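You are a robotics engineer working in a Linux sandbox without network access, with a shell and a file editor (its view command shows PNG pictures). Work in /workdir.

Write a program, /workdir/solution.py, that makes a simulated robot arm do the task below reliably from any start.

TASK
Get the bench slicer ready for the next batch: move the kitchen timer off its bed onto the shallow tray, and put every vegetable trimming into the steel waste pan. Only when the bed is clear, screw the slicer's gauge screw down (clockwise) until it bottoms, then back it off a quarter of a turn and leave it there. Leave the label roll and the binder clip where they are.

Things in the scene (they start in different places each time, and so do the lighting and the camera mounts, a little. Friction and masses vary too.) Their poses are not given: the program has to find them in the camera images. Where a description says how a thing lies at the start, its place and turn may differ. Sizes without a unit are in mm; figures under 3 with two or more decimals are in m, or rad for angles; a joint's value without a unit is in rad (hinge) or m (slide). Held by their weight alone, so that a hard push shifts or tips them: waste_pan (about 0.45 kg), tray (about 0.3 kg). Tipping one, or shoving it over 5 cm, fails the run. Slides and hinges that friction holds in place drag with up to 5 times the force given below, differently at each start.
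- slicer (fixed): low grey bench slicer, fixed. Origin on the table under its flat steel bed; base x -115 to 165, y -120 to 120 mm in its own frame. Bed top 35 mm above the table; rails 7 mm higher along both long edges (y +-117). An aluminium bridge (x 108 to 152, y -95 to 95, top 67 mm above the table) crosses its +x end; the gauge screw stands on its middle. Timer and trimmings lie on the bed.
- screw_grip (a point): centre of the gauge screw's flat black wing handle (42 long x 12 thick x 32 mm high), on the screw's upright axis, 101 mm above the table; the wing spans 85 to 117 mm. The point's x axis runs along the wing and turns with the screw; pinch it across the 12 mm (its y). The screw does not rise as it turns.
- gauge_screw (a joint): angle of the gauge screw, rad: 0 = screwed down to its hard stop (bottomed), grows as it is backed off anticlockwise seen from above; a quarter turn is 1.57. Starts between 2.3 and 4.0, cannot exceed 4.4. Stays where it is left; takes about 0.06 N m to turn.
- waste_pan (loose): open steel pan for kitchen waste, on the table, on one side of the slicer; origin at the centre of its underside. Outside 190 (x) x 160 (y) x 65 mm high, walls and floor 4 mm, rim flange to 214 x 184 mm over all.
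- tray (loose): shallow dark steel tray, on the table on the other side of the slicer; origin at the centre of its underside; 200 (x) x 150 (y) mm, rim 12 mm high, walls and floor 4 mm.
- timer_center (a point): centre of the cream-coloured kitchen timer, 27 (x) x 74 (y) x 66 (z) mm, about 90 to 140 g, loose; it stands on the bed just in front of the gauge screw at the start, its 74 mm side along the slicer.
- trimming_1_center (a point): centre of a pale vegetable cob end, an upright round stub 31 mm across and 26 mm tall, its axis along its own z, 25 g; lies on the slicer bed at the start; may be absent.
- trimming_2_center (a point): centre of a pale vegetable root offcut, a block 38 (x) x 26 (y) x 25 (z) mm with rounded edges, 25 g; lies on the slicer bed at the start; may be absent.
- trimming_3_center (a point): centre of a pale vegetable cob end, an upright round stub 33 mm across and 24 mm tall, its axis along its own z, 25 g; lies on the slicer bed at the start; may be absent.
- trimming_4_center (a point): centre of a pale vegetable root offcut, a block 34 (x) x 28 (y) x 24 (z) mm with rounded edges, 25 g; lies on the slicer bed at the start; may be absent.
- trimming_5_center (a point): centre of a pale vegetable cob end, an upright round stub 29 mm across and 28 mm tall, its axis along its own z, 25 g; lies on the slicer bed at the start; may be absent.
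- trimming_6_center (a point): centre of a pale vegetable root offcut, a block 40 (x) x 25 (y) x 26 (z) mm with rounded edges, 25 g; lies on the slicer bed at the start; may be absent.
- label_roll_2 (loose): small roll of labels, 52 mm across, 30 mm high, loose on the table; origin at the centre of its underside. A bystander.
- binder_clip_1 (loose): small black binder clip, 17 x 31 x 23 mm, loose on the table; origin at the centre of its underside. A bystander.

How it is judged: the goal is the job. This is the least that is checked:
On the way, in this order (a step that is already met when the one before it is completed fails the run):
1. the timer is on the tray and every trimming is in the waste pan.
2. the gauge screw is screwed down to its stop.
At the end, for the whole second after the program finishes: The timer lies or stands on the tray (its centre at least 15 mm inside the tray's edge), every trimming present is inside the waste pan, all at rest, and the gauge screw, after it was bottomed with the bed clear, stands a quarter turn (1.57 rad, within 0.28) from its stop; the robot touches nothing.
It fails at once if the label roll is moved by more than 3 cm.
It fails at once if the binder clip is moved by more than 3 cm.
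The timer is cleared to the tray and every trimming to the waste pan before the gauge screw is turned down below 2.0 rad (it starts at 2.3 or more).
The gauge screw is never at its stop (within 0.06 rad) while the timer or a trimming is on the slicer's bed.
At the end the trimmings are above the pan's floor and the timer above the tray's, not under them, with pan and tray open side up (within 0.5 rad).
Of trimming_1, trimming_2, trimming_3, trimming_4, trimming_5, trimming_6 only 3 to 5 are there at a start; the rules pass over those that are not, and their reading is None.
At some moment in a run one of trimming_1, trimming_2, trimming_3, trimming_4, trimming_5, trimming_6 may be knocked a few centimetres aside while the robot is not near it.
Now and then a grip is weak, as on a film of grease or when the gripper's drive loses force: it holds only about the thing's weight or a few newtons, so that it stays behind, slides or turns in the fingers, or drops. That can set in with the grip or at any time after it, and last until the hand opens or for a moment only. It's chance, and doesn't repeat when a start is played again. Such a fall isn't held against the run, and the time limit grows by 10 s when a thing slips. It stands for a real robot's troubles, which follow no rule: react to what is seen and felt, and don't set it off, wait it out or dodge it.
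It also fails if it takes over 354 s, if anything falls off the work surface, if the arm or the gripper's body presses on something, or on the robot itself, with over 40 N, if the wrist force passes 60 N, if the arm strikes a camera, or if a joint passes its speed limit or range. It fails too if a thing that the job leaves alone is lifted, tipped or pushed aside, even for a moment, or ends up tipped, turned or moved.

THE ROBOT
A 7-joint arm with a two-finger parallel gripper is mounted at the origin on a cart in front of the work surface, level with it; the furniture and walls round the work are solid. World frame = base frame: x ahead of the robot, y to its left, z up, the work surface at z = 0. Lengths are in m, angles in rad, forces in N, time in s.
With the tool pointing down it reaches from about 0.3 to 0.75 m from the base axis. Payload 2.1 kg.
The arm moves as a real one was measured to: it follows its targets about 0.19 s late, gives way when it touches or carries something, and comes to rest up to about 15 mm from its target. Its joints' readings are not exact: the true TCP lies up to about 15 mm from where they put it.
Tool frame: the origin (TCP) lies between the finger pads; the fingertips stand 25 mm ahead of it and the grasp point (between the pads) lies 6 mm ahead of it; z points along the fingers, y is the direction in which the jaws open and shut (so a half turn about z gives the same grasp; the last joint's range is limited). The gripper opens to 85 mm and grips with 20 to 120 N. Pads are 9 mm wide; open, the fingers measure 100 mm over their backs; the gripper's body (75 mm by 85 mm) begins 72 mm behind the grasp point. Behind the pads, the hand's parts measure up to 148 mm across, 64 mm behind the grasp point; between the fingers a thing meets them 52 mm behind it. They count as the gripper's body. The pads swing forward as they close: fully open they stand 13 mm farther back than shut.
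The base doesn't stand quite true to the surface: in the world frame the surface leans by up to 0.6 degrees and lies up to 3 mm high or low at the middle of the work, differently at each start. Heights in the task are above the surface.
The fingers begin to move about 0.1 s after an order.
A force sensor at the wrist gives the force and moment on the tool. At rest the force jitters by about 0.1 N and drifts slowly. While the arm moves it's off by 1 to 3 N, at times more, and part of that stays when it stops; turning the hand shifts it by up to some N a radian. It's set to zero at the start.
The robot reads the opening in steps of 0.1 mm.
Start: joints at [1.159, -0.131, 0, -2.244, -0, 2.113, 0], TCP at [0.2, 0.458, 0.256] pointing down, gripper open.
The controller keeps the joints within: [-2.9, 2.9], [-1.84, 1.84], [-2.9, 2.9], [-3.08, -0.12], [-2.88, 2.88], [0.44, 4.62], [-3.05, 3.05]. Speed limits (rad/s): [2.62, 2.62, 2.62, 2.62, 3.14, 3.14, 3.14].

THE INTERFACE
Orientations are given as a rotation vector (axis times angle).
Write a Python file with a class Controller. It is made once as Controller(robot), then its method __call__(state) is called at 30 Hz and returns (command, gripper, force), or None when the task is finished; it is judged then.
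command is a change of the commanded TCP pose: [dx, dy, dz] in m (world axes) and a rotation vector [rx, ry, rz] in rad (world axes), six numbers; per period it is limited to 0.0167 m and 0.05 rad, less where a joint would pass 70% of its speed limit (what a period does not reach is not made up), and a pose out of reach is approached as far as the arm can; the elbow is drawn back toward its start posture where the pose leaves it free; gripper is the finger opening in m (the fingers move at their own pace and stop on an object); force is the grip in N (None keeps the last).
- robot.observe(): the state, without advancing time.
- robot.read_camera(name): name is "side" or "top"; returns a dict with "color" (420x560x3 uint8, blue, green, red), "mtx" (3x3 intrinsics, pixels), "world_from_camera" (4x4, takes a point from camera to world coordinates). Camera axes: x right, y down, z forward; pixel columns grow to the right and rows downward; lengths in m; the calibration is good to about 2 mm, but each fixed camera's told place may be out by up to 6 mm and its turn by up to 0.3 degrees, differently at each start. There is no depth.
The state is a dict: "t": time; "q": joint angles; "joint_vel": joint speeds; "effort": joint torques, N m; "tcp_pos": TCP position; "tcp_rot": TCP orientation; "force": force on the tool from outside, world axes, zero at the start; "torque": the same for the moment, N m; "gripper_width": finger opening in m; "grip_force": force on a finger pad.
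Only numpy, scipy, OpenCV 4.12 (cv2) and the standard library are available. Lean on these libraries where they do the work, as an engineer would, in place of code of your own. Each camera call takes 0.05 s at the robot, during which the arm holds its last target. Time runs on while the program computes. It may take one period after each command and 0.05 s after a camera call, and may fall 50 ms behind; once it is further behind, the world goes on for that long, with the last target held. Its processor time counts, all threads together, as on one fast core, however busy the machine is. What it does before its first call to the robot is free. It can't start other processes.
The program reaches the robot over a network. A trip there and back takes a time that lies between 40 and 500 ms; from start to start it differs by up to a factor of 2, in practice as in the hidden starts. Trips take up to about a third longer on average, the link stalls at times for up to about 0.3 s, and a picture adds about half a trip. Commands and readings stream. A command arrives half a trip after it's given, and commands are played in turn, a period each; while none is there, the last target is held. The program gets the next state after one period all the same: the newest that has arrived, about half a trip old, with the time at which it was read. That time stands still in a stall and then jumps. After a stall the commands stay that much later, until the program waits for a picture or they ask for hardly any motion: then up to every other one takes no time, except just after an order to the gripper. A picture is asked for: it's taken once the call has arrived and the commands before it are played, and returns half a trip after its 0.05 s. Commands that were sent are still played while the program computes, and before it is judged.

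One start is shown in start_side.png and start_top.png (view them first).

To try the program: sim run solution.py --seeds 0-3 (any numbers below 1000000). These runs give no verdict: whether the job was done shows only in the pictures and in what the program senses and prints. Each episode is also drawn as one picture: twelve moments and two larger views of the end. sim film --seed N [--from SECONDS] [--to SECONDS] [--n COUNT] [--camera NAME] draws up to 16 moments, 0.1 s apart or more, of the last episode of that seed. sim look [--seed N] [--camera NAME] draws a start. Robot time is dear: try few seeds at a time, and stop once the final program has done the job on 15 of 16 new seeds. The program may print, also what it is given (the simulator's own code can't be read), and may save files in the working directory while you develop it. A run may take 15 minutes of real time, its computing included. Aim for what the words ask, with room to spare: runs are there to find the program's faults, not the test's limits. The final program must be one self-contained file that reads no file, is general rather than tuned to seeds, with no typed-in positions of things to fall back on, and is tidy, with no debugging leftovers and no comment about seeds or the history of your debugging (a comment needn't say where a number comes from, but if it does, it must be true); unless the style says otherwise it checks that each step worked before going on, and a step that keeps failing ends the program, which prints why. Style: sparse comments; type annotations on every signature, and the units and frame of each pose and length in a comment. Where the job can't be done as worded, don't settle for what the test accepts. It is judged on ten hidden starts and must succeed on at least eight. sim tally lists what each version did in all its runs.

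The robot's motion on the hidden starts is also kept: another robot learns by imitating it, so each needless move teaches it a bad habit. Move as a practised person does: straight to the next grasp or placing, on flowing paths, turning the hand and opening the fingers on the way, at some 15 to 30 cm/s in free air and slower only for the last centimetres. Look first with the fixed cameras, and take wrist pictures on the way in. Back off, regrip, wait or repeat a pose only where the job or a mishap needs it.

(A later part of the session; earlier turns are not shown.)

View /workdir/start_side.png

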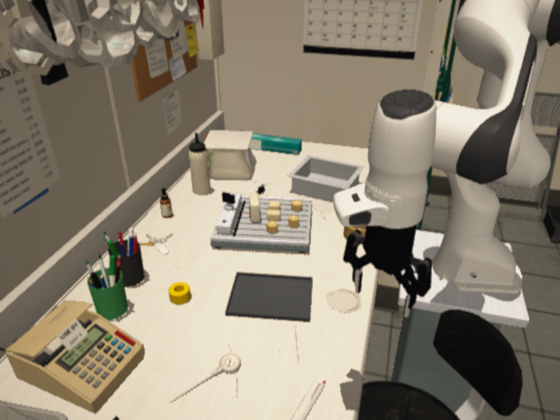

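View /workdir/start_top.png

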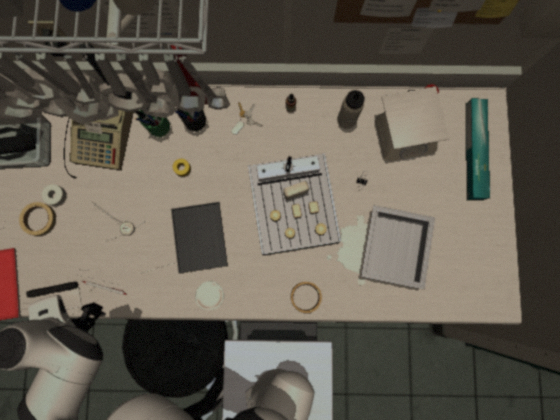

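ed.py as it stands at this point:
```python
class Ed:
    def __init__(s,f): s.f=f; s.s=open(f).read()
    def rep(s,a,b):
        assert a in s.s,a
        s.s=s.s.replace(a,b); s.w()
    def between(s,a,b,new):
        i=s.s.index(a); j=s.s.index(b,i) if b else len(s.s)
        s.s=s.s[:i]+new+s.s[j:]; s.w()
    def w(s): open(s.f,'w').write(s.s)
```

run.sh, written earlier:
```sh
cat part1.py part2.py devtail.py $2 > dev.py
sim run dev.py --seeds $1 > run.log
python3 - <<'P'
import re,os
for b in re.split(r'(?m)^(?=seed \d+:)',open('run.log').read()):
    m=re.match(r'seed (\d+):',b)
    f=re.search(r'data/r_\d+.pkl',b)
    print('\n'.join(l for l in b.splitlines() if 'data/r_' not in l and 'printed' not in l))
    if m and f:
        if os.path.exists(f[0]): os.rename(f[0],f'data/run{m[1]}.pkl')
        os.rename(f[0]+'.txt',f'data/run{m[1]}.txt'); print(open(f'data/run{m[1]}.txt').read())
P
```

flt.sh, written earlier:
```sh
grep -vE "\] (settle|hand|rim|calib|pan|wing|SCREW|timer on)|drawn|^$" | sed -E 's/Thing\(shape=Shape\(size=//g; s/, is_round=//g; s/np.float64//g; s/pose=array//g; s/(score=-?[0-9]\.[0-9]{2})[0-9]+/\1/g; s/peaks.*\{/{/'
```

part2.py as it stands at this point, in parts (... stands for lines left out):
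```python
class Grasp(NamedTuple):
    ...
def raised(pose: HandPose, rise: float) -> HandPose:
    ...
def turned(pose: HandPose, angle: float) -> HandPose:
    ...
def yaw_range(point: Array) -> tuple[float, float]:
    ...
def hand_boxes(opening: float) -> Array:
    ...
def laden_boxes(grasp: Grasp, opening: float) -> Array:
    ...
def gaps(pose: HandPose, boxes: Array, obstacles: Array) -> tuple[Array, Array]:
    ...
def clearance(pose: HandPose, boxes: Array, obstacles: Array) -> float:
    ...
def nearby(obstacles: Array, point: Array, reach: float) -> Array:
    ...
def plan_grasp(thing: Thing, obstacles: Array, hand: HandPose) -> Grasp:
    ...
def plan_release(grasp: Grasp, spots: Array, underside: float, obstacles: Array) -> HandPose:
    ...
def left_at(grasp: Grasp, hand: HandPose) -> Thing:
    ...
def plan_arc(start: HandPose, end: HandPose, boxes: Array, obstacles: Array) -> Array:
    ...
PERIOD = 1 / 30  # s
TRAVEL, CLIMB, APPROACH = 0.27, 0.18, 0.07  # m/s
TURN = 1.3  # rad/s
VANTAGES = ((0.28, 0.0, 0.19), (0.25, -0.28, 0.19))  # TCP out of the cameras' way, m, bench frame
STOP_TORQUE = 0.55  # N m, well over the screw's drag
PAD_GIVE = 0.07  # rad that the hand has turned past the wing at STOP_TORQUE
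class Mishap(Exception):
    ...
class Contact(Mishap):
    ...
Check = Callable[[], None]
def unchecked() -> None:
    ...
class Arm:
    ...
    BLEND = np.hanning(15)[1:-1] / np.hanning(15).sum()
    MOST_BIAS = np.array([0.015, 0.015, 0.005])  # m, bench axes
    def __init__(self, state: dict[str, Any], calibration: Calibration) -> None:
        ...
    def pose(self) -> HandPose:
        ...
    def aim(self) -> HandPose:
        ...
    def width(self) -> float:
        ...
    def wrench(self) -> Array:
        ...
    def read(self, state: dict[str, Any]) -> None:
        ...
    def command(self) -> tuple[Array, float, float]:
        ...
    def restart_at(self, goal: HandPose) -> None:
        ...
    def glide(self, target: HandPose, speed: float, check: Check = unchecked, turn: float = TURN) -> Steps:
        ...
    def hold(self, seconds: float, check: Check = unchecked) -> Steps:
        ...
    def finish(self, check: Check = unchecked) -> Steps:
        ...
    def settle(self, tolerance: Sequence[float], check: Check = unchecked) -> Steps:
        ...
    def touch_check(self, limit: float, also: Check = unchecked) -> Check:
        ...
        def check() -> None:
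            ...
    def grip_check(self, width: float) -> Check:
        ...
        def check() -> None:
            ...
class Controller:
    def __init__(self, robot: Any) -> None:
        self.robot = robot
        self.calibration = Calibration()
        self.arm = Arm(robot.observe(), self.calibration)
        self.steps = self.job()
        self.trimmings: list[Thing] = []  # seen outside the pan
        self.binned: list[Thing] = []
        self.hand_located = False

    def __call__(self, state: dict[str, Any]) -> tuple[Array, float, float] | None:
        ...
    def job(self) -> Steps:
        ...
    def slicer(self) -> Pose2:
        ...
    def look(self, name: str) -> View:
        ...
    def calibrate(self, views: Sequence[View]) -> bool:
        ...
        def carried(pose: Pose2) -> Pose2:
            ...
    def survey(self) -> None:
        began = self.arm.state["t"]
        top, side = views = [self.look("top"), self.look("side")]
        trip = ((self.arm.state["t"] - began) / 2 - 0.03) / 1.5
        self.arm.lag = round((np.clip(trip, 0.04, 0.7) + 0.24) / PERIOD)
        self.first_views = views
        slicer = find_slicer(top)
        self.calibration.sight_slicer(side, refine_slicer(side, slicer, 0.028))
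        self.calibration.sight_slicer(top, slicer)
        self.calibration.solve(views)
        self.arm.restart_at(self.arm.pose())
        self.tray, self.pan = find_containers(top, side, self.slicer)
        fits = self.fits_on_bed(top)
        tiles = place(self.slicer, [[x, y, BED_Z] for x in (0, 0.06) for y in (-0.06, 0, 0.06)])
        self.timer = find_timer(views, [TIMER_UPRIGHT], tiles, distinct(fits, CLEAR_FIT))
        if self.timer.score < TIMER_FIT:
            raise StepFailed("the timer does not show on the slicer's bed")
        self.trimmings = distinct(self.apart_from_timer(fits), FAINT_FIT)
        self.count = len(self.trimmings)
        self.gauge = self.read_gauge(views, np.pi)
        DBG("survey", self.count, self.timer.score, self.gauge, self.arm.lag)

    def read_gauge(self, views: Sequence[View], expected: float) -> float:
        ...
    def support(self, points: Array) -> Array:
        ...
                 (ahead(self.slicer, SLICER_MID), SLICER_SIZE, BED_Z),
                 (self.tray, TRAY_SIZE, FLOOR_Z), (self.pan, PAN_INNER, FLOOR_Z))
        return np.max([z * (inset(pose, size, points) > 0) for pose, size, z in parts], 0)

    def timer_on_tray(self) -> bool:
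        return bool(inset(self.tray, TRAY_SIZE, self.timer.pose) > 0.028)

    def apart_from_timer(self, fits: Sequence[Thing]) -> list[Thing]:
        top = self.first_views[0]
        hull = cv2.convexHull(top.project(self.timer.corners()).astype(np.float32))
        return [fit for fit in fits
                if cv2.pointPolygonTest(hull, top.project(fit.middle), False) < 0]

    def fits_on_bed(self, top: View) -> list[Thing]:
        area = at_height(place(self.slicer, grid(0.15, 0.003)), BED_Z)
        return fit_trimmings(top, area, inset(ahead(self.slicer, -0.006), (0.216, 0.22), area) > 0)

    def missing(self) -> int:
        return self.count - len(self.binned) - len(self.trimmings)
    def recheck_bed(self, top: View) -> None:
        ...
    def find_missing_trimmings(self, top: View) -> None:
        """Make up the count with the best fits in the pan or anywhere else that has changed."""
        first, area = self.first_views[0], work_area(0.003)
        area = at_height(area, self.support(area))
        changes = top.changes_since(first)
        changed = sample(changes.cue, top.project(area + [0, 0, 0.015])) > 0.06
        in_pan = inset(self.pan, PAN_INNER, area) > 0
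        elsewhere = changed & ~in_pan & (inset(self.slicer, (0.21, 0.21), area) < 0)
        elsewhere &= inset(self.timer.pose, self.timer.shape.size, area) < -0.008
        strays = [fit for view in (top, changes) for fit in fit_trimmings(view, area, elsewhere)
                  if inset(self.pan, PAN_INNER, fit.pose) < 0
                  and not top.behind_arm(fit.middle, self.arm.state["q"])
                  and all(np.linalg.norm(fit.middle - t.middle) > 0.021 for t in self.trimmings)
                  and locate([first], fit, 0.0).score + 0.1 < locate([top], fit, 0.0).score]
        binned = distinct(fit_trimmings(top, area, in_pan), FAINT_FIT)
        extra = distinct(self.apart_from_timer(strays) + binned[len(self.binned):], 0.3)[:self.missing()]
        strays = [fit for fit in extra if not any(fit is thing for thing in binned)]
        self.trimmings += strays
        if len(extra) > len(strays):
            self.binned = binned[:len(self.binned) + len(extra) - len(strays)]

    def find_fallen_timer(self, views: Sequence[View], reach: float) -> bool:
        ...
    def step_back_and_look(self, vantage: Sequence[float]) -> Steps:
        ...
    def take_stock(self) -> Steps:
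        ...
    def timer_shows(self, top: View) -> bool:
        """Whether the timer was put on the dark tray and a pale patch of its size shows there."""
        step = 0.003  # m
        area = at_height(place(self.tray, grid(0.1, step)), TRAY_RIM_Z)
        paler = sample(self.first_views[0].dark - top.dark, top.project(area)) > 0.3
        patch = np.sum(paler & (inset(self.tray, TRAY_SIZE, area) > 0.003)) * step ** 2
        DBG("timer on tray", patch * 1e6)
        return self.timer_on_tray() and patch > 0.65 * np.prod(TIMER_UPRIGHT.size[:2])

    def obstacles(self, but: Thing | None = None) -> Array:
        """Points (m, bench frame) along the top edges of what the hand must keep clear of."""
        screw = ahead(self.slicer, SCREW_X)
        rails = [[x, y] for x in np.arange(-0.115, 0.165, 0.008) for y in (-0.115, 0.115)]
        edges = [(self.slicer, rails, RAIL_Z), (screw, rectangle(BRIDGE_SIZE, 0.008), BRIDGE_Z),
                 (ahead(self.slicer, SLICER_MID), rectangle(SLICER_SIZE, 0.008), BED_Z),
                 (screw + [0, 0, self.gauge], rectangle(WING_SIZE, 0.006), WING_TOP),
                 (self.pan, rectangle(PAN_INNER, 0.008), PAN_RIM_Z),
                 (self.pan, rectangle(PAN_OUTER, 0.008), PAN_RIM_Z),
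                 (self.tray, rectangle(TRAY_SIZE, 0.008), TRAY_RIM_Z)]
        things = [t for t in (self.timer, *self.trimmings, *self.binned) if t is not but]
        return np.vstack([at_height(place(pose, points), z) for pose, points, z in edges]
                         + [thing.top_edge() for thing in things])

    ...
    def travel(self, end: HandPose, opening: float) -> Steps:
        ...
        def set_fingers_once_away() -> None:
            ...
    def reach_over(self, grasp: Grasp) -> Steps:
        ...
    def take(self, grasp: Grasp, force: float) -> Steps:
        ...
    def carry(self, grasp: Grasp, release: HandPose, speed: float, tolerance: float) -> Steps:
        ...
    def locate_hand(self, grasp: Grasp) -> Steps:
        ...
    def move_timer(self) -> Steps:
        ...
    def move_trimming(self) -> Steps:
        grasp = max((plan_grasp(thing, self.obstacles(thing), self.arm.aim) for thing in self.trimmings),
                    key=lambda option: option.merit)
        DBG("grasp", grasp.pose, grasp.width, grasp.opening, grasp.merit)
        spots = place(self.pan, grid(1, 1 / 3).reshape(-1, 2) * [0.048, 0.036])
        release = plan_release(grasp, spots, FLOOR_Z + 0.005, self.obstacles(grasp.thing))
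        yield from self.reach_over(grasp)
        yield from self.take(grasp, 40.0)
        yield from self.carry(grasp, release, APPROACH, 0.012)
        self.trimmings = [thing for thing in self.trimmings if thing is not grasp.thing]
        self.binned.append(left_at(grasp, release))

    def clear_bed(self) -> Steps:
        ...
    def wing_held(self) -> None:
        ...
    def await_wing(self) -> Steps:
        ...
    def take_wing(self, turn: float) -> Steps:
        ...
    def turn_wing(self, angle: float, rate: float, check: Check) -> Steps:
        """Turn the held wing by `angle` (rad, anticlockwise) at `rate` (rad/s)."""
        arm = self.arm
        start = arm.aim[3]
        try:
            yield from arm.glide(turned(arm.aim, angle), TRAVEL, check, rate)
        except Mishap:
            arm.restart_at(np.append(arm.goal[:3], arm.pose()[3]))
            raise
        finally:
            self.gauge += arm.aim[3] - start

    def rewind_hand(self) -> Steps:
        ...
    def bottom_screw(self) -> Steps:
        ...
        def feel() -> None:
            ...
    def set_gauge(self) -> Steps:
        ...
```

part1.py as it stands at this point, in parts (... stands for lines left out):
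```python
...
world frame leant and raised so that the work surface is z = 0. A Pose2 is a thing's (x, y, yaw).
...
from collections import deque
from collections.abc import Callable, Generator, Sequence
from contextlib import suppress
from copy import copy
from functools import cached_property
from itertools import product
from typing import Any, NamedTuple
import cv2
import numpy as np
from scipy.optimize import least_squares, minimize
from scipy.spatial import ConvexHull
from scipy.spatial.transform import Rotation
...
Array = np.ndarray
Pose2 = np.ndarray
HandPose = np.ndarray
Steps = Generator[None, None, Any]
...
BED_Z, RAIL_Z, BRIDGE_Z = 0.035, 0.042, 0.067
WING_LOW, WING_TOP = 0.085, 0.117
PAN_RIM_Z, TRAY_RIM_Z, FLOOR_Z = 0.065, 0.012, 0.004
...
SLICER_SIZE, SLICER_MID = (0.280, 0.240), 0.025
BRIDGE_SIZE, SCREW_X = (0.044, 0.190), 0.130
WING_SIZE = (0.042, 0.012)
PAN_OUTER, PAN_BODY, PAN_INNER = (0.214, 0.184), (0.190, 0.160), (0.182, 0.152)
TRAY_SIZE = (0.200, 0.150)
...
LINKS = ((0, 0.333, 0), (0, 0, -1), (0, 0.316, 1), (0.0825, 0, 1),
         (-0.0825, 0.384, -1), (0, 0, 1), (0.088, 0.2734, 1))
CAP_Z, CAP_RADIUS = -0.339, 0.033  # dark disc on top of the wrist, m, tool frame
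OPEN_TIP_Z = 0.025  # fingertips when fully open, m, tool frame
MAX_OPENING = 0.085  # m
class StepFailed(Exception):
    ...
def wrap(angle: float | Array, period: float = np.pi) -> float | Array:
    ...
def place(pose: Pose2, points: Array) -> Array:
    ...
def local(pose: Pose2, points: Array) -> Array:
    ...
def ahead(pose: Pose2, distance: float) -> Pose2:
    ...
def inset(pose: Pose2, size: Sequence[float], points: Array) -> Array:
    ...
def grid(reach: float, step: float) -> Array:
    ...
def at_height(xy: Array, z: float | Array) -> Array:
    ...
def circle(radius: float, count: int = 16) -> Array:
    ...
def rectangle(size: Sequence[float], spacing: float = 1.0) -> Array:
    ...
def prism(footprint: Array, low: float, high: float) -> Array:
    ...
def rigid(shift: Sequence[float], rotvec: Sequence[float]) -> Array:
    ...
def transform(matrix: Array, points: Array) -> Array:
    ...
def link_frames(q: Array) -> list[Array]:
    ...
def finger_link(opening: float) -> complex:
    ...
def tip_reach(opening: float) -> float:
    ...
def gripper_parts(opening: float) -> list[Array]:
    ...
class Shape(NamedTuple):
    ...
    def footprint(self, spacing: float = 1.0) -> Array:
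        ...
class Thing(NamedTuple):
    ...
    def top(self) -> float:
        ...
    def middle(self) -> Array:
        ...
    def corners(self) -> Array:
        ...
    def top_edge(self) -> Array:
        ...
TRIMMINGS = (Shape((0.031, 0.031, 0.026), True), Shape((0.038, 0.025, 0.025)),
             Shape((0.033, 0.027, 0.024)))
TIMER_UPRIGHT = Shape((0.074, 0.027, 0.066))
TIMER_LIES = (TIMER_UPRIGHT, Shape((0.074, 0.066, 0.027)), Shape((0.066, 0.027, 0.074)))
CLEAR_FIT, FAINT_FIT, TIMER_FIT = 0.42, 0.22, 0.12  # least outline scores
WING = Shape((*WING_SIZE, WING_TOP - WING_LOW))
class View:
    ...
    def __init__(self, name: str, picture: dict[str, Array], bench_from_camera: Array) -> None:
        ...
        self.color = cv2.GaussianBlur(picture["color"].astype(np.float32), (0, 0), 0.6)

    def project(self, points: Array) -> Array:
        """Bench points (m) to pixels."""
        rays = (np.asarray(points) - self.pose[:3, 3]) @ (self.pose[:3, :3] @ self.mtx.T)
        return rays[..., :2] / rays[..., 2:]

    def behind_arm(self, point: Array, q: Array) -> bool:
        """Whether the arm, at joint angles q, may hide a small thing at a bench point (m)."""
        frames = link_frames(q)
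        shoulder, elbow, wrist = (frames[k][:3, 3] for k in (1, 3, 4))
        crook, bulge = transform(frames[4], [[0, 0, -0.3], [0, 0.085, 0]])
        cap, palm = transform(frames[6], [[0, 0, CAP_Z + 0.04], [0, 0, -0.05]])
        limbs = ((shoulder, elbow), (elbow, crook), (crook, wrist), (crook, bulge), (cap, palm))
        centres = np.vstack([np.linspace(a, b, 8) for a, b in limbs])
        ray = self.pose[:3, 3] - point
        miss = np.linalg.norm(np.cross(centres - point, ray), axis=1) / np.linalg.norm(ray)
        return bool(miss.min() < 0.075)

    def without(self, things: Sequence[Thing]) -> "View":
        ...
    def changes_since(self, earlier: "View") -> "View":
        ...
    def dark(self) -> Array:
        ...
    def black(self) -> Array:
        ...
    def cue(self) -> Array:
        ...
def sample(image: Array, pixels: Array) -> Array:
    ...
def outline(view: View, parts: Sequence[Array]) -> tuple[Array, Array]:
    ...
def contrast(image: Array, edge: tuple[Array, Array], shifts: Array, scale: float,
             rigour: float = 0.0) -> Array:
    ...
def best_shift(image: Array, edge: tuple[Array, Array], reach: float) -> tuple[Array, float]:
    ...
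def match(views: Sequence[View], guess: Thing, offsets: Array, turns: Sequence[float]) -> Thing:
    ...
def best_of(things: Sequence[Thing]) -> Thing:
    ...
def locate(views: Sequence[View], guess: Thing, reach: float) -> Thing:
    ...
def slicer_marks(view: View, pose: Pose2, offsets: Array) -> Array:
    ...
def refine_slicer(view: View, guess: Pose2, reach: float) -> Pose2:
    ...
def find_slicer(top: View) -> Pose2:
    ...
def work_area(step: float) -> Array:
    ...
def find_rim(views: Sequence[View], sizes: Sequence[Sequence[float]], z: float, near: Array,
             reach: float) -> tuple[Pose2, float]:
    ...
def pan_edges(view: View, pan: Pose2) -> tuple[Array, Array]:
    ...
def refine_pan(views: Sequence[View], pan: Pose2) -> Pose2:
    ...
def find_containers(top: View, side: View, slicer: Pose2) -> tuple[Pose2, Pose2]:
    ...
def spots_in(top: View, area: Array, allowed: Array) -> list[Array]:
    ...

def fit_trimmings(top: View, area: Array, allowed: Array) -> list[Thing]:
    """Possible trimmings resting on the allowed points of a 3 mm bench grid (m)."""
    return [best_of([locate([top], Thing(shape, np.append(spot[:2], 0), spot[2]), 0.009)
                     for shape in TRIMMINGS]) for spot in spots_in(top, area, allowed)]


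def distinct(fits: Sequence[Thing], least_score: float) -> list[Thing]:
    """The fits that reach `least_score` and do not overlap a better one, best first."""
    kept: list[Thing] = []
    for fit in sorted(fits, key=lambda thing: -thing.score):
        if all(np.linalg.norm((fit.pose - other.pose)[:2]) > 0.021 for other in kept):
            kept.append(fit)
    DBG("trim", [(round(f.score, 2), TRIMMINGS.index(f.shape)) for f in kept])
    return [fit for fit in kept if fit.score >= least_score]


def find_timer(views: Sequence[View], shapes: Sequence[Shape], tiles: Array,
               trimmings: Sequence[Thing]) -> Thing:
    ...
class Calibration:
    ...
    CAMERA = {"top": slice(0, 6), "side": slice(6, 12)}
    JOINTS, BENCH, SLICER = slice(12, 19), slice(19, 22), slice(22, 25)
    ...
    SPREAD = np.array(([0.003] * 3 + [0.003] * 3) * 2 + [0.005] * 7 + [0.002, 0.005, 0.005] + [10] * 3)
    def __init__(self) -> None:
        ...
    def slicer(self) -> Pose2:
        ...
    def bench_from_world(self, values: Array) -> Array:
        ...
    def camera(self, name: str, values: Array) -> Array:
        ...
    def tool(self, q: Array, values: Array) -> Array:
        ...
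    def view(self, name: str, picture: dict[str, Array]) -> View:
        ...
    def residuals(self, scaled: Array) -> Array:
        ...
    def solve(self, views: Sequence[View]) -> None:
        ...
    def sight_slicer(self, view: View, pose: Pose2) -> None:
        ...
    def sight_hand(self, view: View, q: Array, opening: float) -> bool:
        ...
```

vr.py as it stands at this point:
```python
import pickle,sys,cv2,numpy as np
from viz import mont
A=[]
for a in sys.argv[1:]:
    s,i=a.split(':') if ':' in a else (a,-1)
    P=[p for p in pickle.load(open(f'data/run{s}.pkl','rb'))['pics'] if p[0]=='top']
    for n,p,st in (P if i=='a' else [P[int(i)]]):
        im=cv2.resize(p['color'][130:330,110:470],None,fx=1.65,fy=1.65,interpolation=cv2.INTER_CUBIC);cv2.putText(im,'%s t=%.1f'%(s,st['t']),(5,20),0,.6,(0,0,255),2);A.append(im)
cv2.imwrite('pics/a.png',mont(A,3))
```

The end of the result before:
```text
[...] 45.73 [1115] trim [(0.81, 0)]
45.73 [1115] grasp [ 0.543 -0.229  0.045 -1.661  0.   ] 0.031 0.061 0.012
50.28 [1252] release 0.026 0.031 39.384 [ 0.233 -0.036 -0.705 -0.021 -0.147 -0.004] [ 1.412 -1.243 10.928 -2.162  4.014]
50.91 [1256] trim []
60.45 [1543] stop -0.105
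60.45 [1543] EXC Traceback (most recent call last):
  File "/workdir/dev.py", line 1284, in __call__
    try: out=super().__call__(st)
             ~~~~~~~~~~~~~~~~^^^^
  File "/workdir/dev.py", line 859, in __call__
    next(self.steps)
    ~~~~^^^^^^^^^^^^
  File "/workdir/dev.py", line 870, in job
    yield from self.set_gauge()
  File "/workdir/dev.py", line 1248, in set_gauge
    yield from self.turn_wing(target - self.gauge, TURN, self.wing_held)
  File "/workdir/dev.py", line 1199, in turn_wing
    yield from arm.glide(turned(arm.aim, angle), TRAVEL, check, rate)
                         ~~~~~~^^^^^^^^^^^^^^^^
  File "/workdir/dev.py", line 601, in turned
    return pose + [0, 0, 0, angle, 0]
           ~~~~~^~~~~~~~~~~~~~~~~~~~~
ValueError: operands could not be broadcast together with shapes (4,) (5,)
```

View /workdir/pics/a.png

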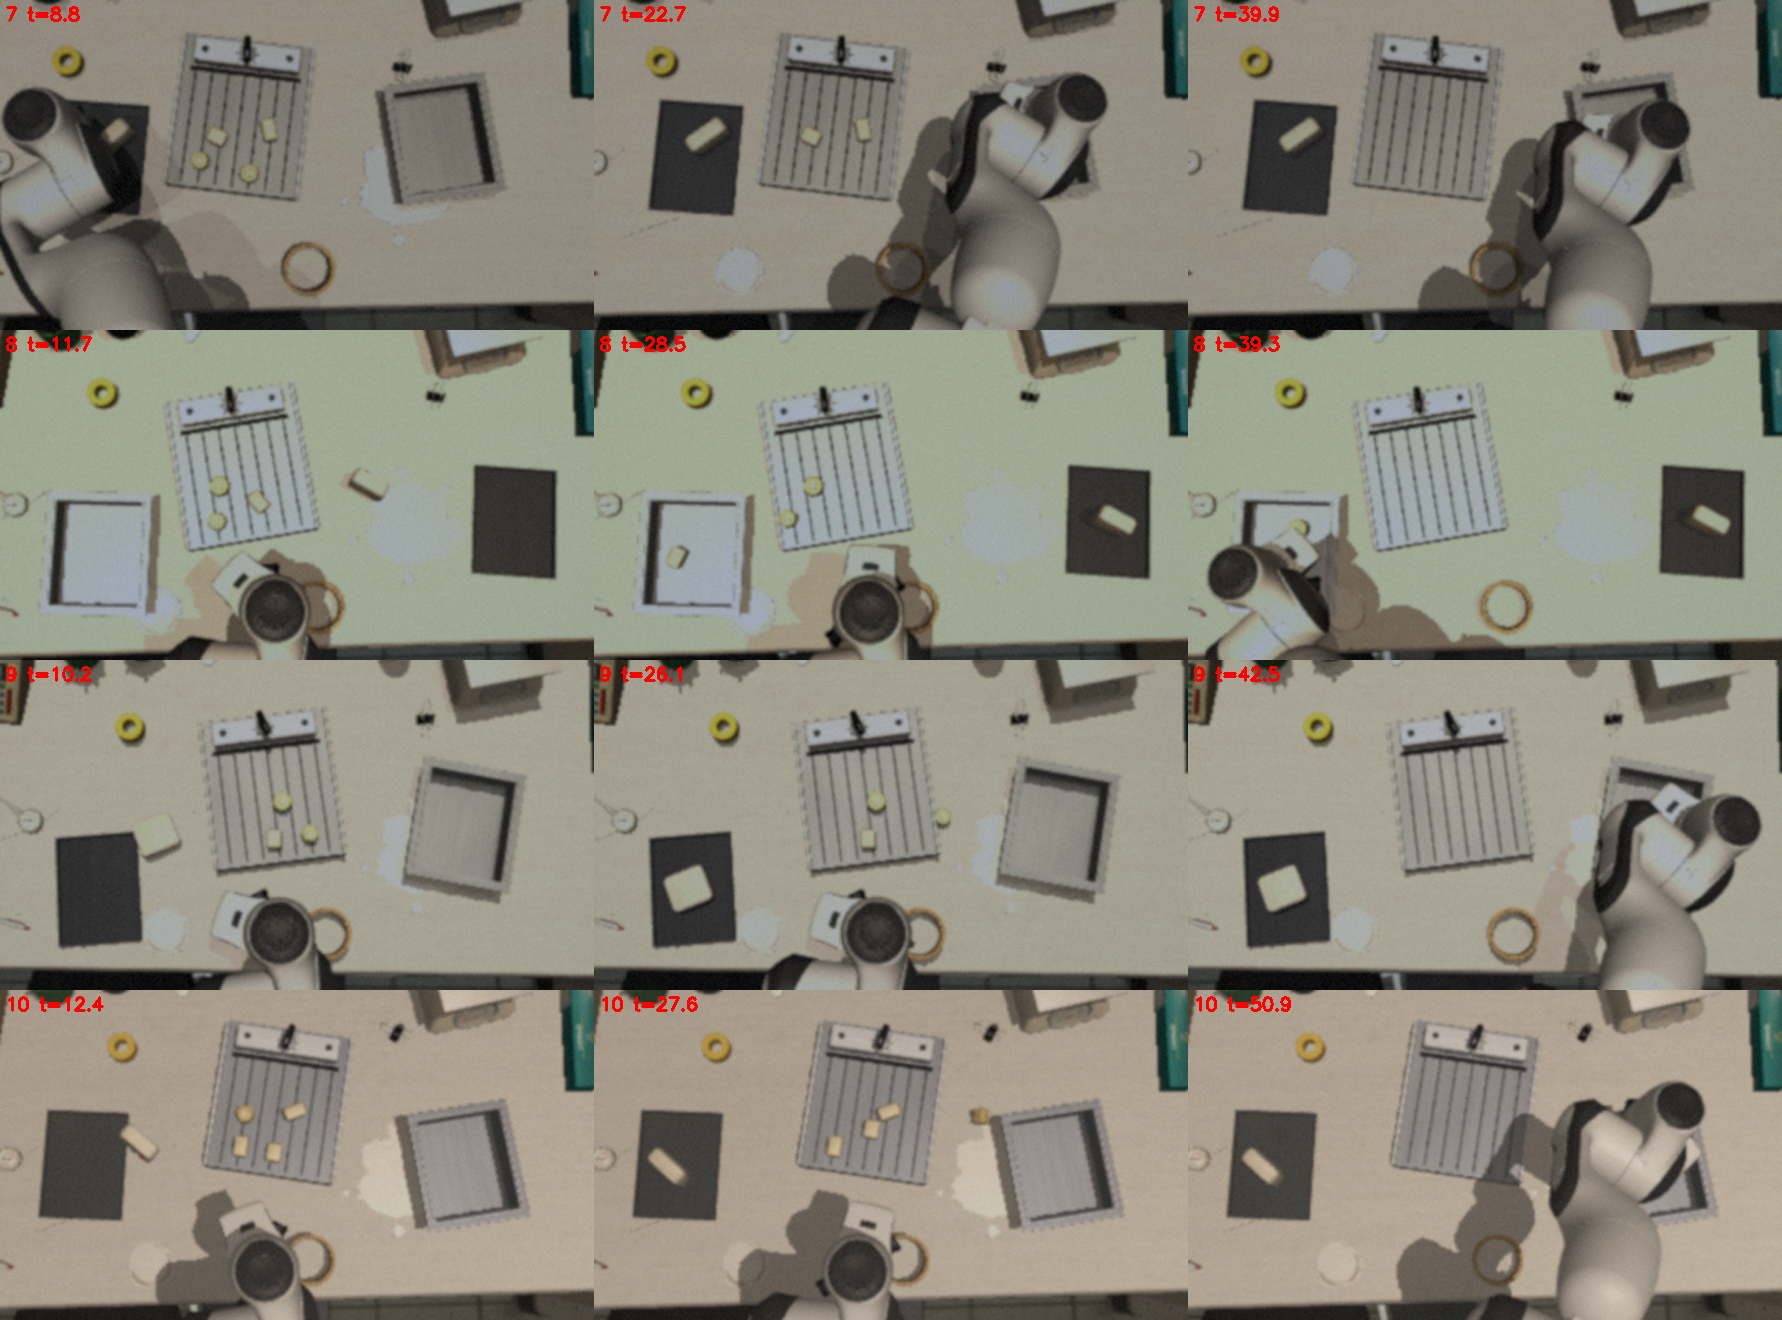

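```bash
cd /workdir; python3 - <<'E'
from ed import Ed
e=Ed('part2.py')
e.rep("arm.restart_at(np.append(arm.goal[:3], arm.pose()[3]))","arm.restart_at(turned(arm.goal, arm.pose()[3] - arm.goal[3]))")
e.between('        """Whether the timer was put on','    def obstacles','''        """Whether a pale patch of the timer's size shows on the dark tray, where it was put."""
        step = 0.003  # m
        area = at_height(place(self.tray, grid(0.1, step)), TRAY_RIM_Z)
        paler = sample(self.first_views[0].dark - top.dark, top.project(area)) > 0.3
        patch = area[paler & (inset(self.tray, TRAY_SIZE, area) > 0.003)]
        if len(patch) * step ** 2 < 0.65 * np.prod(TIMER_UPRIGHT.size[:2]):
            return False
        return self.timer_on_tray() and top.covers(self.timer, patch.mean(0))

''')
e.between("    def apart_from_timer","    def fits_on_bed",'''    def plausible(self, fits: Sequence[Thing]) -> list[Thing]:
        """The fits that are neither part of the timer nor faint ones already tried in vain."""
        return [fit for fit in fits if not self.first_views[0].covers(self.timer, fit.middle)
                and (fit.score > 0.5 or sum(overlap(fit, tried) for tried in self.tried) < 2)]

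''')
e.rep("apart_from_timer","plausible")
e.rep("and all(np.linalg.norm(fit.middle - t.middle) > 0.021 for t in self.trimmings)","and not any(overlap(fit, known) for known in self.trimmings)")
e.rep("        self.hand_located = False\n","        self.tried: list[Thing] = []\n        self.hand_located = False\n")
e.rep("        spots = place(self.pan, grid","        self.tried.append(grasp.thing)\n        spots = place(self.pan, grid")
e=Ed('part1.py')
e.rep("        if all(np.linalg.norm((fit.pose - other.pose)[:2]) > 0.021 for other in kept):","        if not any(overlap(fit, other) for other in kept):")
e.rep("def distinct",'''def overlap(one: Thing, other: Thing) -> bool:
    return bool(np.linalg.norm((one.pose - other.pose)[:2]) < 0.021)


def distinct''')
e.rep("    def behind_arm",'''    def covers(self, thing: Thing, point: Array) -> bool:
        """Whether a bench point (m) falls on the thing's silhouette, give or take a pixel."""
        hull = cv2.convexHull(self.project(thing.corners()).astype(np.float32))
        return cv2.pointPolygonTest(hull, self.project(point), True) > -1

    def behind_arm''')
E
cat > st.py <<'E'
import pickle,sys,numpy as np
np.set_printoptions(precision=1,suppress=True,linewidth=200)
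for s in sys.argv[1:]:
    d=pickle.load(open(f'data/run{s}.pkl','rb'));L=d['log'];sl=d['cal'][22:]
    w=np.array([l[0]['gripper_width'] for l in L])*1e3;g=np.array([l[0]['grip_force'] for l in L]);o=np.array([l[4] for l in L]);P=np.array([l[2] for l in L])
    m=(g>4)&(o==0);e=np.flatnonzero(np.diff(np.r_[0,m,0])).reshape(-1,2)
    k=(g>60)&(w<12);c=sl[:2]+.13*np.array([np.cos(sl[2]),np.sin(sl[2])])
    n=np.c_[-np.sin(P[k,3]),np.cos(P[k,3])];off=np.linalg.lstsq(n,((P[k,:2]-c)*n).sum(1),rcond=None)[0]
    Mz=np.array([l[0]['torque'][2] for l in L])[k]
    print(s,'screw off',off*1e3,'Mz %.2f %.2f'%(np.median(abs(Mz)),Mz.max()),' '.join('%.1f>%.1f'%(w[a+3],w[b-1])+('(g%.0f)'%g[a+3:b].min() if g[a+3:b].min()<20 else '') for a,b in e if b-a>6))
E
python3 st.py 0 1 2 3 4 5 6 7 8 9 10
cat > inj2.py <<'E'

_rng=np.random.default_rng(_tm.time_ns()); _I=dict(at=int(_rng.uniform(10,140)),k=0,n=0)
def INJECT(s,st,out):
    if st['grip_force']>60 and st['gripper_width']<.012:
        _I['k']+=1
        if _I['k']==_I['at']: _I['n']=1; DBG('INJECT wing',_I['at'])
    if out[1]>0: _I['n']=0
    return (out[0],0.03,out[2]) if _I['n'] else out
E
bash run.sh 11-13 inj2.py | bash flt.sh; python3 st.py 11 12 13
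```

```text
0 screw off [ 3.9 -4.7] Mz 0.12 1.62 25.0>25.0 27.9>27.9 30.2>30.2 23.7>23.7 26.5>26.5 38.0>38.0 8.5>8.5 8.6>8.6
1 screw off [ 4.2 -3.7] Mz 0.19 0.87 25.0>25.0 26.5>26.5 25.5>25.5 28.3>28.3 30.1>30.1 22.6>22.6 8.4>8.4
2 screw off [ 4.1 -6. ] Mz 0.13 0.91 25.0>24.5(g13) 25.4>25.4 27.5>27.5 30.1>27.3 35.5>35.5 37.8>37.8 8.4>8.4
3 screw off [ 3.6 -4. ] Mz 0.27 0.77 25.0>25.1(g18) 29.9>29.9 28.2>28.2 31.5>33.4(g9) 31.7>31.7 35.6>35.6 8.1>8.1 8.4>8.4
4 screw off [ 3.9 -3.9] Mz 0.32 0.84 25.0>25.0 26.3>26.3 28.3>30.3(g7) 25.4>25.4 8.2>8.2 8.8>8.6
5 screw off [ 4.  -4.7] Mz 0.25 0.93 25.0>25.0 29.8>29.8 26.3>26.3 25.5>25.5 23.5>23.5 8.1>8.1 8.6>8.6
6 screw off [ 2.1 -3.5] Mz 0.18 0.89 25.0>26.7(g4) 25.0>25.0 26.6>27.1 25.7>25.7 30.5>30.5 26.6>26.6 8.8>8.8
7 screw off [ 1.7 -3.6] Mz 0.31 0.60 25.0>25.0 28.2>28.2 26.3>20.9 25.7>25.7 24.5>24.5 37.8>37.8 8.5>8.5 8.5>8.5
8 screw off [ 3.3 -3.6] Mz 0.29 0.58 25.0>26.5(g18) 25.1>25.1 23.5>25.0(g16) 28.9>28.9 26.5>25.5 8.5>8.5 8.8>8.8
9 screw off [ 4.8 -4.3] Mz 0.32 0.59 24.9>25.5 64.0>64.0 23.1>23.7 26.6>26.6 31.7>31.7 26.2>26.2 8.2>8.2 8.4>8.4
10 screw off [ 3.3 -7.8] Mz 0.26 0.60 25.0>25.0 25.1>25.1 26.6>26.6 23.7>23.7 25.5>25.5 22.7>22.7 25.7>25.7 8.9>8.9
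seed 11: ran (56.32 s, 1.17 s of it while the program computed)
  {'wrist_N': 22.12, 'joint_speed': 0.53}
0.55 [0] trim [(0.77, 0), (0.76, 0), (0.76, 0), (0.66, 1), (0.65, 2), (0.29, 2), (0.26, 2), (0.12, 1)]
0.55 [0] trim [(0.77, 0), (0.76, 0), (0.76, 0), (0.66, 1), (0.65, 2)]
0.55 [0] survey 5 0.467 2.708 12
5.08 [89] grasp [ 0.573 -0.011  0.107  0.584  0.   ] 0.027 0.057 0.014
8.94 [203] release 0.025 0.027 50.558 [ 0.061 -0.04  -1.308  0.028 -0.082  0.005] [-0.965  2.802  3.875  7.12  23.801]
9.40 [207] trim [(0.77, 0), (0.77, 0), (0.76, 0), (0.66, 2), (0.66, 1)]
9.40 [207] grasp [0.53  0.076 0.08  0.584 0.   ] 0.031 0.061 0.014
14.32 [351] release 0.030 0.031 40.027 [-0.058 -0.04  -1.074  0.019 -0.037  0.005] [-1.437 -2.419 11.665  8.97  11.616]
14.85 [355] trim [(0.77, 0), (0.76, 0), (0.66, 2), (0.65, 1)]
14.85 [355] grasp [0.587 0.095 0.08  0.584 0.   ] 0.031 0.061 0.014
20.31 [516] release 0.028 0.031 39.506 [-0.06  -0.089 -0.053  0.024 -0.034  0.003] [ 0.431  1.198  9.666 10.19  11.066]
20.82 [520] trim [(0.76, 0), (0.66, 2), (0.66, 1)]
20.82 [520] grasp [ 0.479 -0.018  0.08   0.845  0.   ] 0.031 0.061 0.014
26.29 [682] release 0.027 0.031 40.250 [ 0.303 -0.587 -0.752 -0.033 -0.037 -0.001] [ 0.688 -4.081 11.97   8.08   3.391]
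26.81 [686] trim [(0.67, 2), (0.65, 1)]
26.81 [686] grasp [0.47  0.097 0.08  1.631 0.   ] 0.033 0.063 0.013
31.49 [825] release 0.032 0.033 41.966 [ 0.063 -0.261  6.612 -0.11   0.185  0.01 ] [ 1.642  1.152 21.9    7.788 -8.755]
31.95 [829] trim [(0.66, 1)]
31.95 [829] grasp [0.472 0.039 0.081 0.382 0.   ] 0.025 0.055 0.012
36.80 [974] release 0.023 0.025 40.778 [-1.554 -1.501  7.563 -0.112  0.328  0.009] [-0.429  1.27  12.537  9.484  5.389]
37.26 [978] trim []
43.37 [1161] INJECT wing 66
43.79 [1174] PRINT Looking again: the wing is not held flat between the pads
50.31 [1347] stop -0.021
54.87 [1458] PRINT Done: 5 trimmings in the pan, timer on the tray, screw 1.49 rad from its stop
seed 12: ran (61.07 s, 1.02 s of it while the program computed)
  {'wrist_N': 11.7, 'joint_speed': 0.52}
0.47 [0] trim [(0.75, 0), (0.73, 0), (0.72, 0), (0.6, 2), (0.24, 2), (0.23, 1)]
0.47 [0] trim [(0.75, 0), (0.73, 0), (0.72, 0), (0.6, 2)]
0.47 [0] survey 4 0.356 3.523 11
4.72 [85] grasp [0.57  0.033 0.107 1.399 0.   ] 0.027 0.049 0.013
8.91 [209] release 0.025 0.027 51.696 [-0.185  0.142 -1.251 -0.035 -0.07   0.006] [-1.368 -1.085  4.558  7.786  9.008]
9.33 [213] trim [(0.75, 0), (0.73, 0), (0.72, 0), (0.59, 2)]
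9.33 [213] grasp [ 0.49  -0.006  0.08   1.399  0.   ] 0.031 0.061 0.014
14.49 [365] release 0.028 0.031 40.061 [-0.148  0.087 -1.085 -0.05  -0.055  0.002] [-4.294  3.433  7.718  0.422  9.214]
14.97 [369] trim [(0.73, 0), (0.72, 0), (0.58, 2)]
14.97 [369] grasp [0.522 0.117 0.08  1.399 0.   ] 0.031 0.061 0.014
20.90 [545] release 0.026 0.031 39.262 [-0.12   0.249 -0.802 -0.039 -0.058  0.002] [-4.97   4.597  7.514  3.872  7.577]
21.35 [549] trim [(0.73, 0), (0.59, 2)]
21.35 [549] grasp [0.455 0.074 0.08  1.691 0.   ] 0.027 0.057 0.014
27.32 [727] release 0.026 0.027 39.663 [-0.     0.187 -0.586 -0.064 -0.061  0.001] [-4.527  4.907  7.429  2.38  -4.241]
27.76 [731] trim [(0.73, 0)]
27.76 [731] grasp [0.573 0.053 0.08  2.476 0.   ] 0.031 0.061 0.013
33.79 [912] release 0.030 0.031 39.479 [ 0.193  0.234 -0.485 -0.09  -0.083 -0.005] [ -3.397   1.087  10.698   0.945 -18.84 ]
34.35 [916] trim []
39.33 [1065] INJECT wing 35
49.62 [1374] PRINT Looking again: the screw's stop was not felt where the wing shows it
55.41 [1525] stop -0.037
59.62 [1634] PRINT Done: 4 trimmings in the pan, timer on the tray, screw 1.63 rad from its stop
seed 13: ran (45.82 s, 0.91 s of it while the program computed)
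  {'wrist_N': 9.23, 'joint_speed': 0.42}
3 run
0.53 [0] trim [(0.71, 0), (0.58, 1), (0.58, 2), (0.18, 1), (0.18, 2)]
0.53 [0] trim [(0.71, 0), (0.58, 1), (0.58, 2)]
0.53 [0] survey 3 0.323 2.558 12
4.83 [90] grasp [0.598 0.005 0.107 1.511 0.   ] 0.027 0.057 0.014
8.88 [210] release 0.025 0.027 51.692 [ 0.102  0.26  -1.053 -0.044 -0.067  0.009] [-2.107  1.248  4.793  4.995  1.798]
9.45 [214] trim [(0.71, 0), (0.59, 1), (0.58, 2)]
9.45 [214] grasp [0.57  0.089 0.08  1.511 0.   ] 0.031 0.061 0.014
14.84 [374] release 0.028 0.031 40.567 [ 0.022 -0.097 -0.564 -0.048 -0.034  0.005] [ 1.612 -2.026 10.204  8.356  0.095]
15.50 [378] trim [(0.58, 2), (0.58, 1)]
15.50 [378] grasp [ 0.45  -0.     0.08   1.601  0.   ] 0.033 0.063 0.013
20.57 [529] release 0.032 0.033 40.444 [ 0.963 -0.404 -1.144 -0.06  -0.056  0.007] [-2.234 -4.278 11.501  7.14  -1.613]
21.14 [533] trim [(0.59, 1)]
21.14 [533] grasp [0.524 0.007 0.079 1.863 0.   ] 0.038 0.068 0.012
26.71 [700] release 0.038 0.038 41.365 [ 0.526 -0.414 -1.092 -0.064 -0.065  0.   ] [ 2.564 -1.132 11.107  7.464 -6.247]
27.38 [704] trim []
31.20 [818] INJECT wing 15
31.57 [829] PRINT Looking again: the wing is not held flat between the pads
39.88 [1059] stop -0.090
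44.38 [1172] PRINT Done: 3 trimmings in the pan, timer on the tray, screw 1.62 rad from its stop
11 screw off [ 4.  -4.9] Mz 0.16 0.99 25.1>25.1 30.3>30.3 28.1>28.1 26.6>26.6 31.7>31.7 22.9>22.9 9.0>11.6 8.8>8.8
12 screw off [ 2.2 -2.2] Mz 0.20 1.20 25.1>25.1 28.3>28.3 26.2>26.2 25.5>25.5 29.7>29.7 8.6>8.6 13.6>11.2 8.5>8.5
13 screw off [ 4.1 -3.2] Mz 0.23 0.82 25.0>25.0 28.2>28.2 31.7>31.7 37.8>37.8 8.5>8.5 8.5>8.5
```

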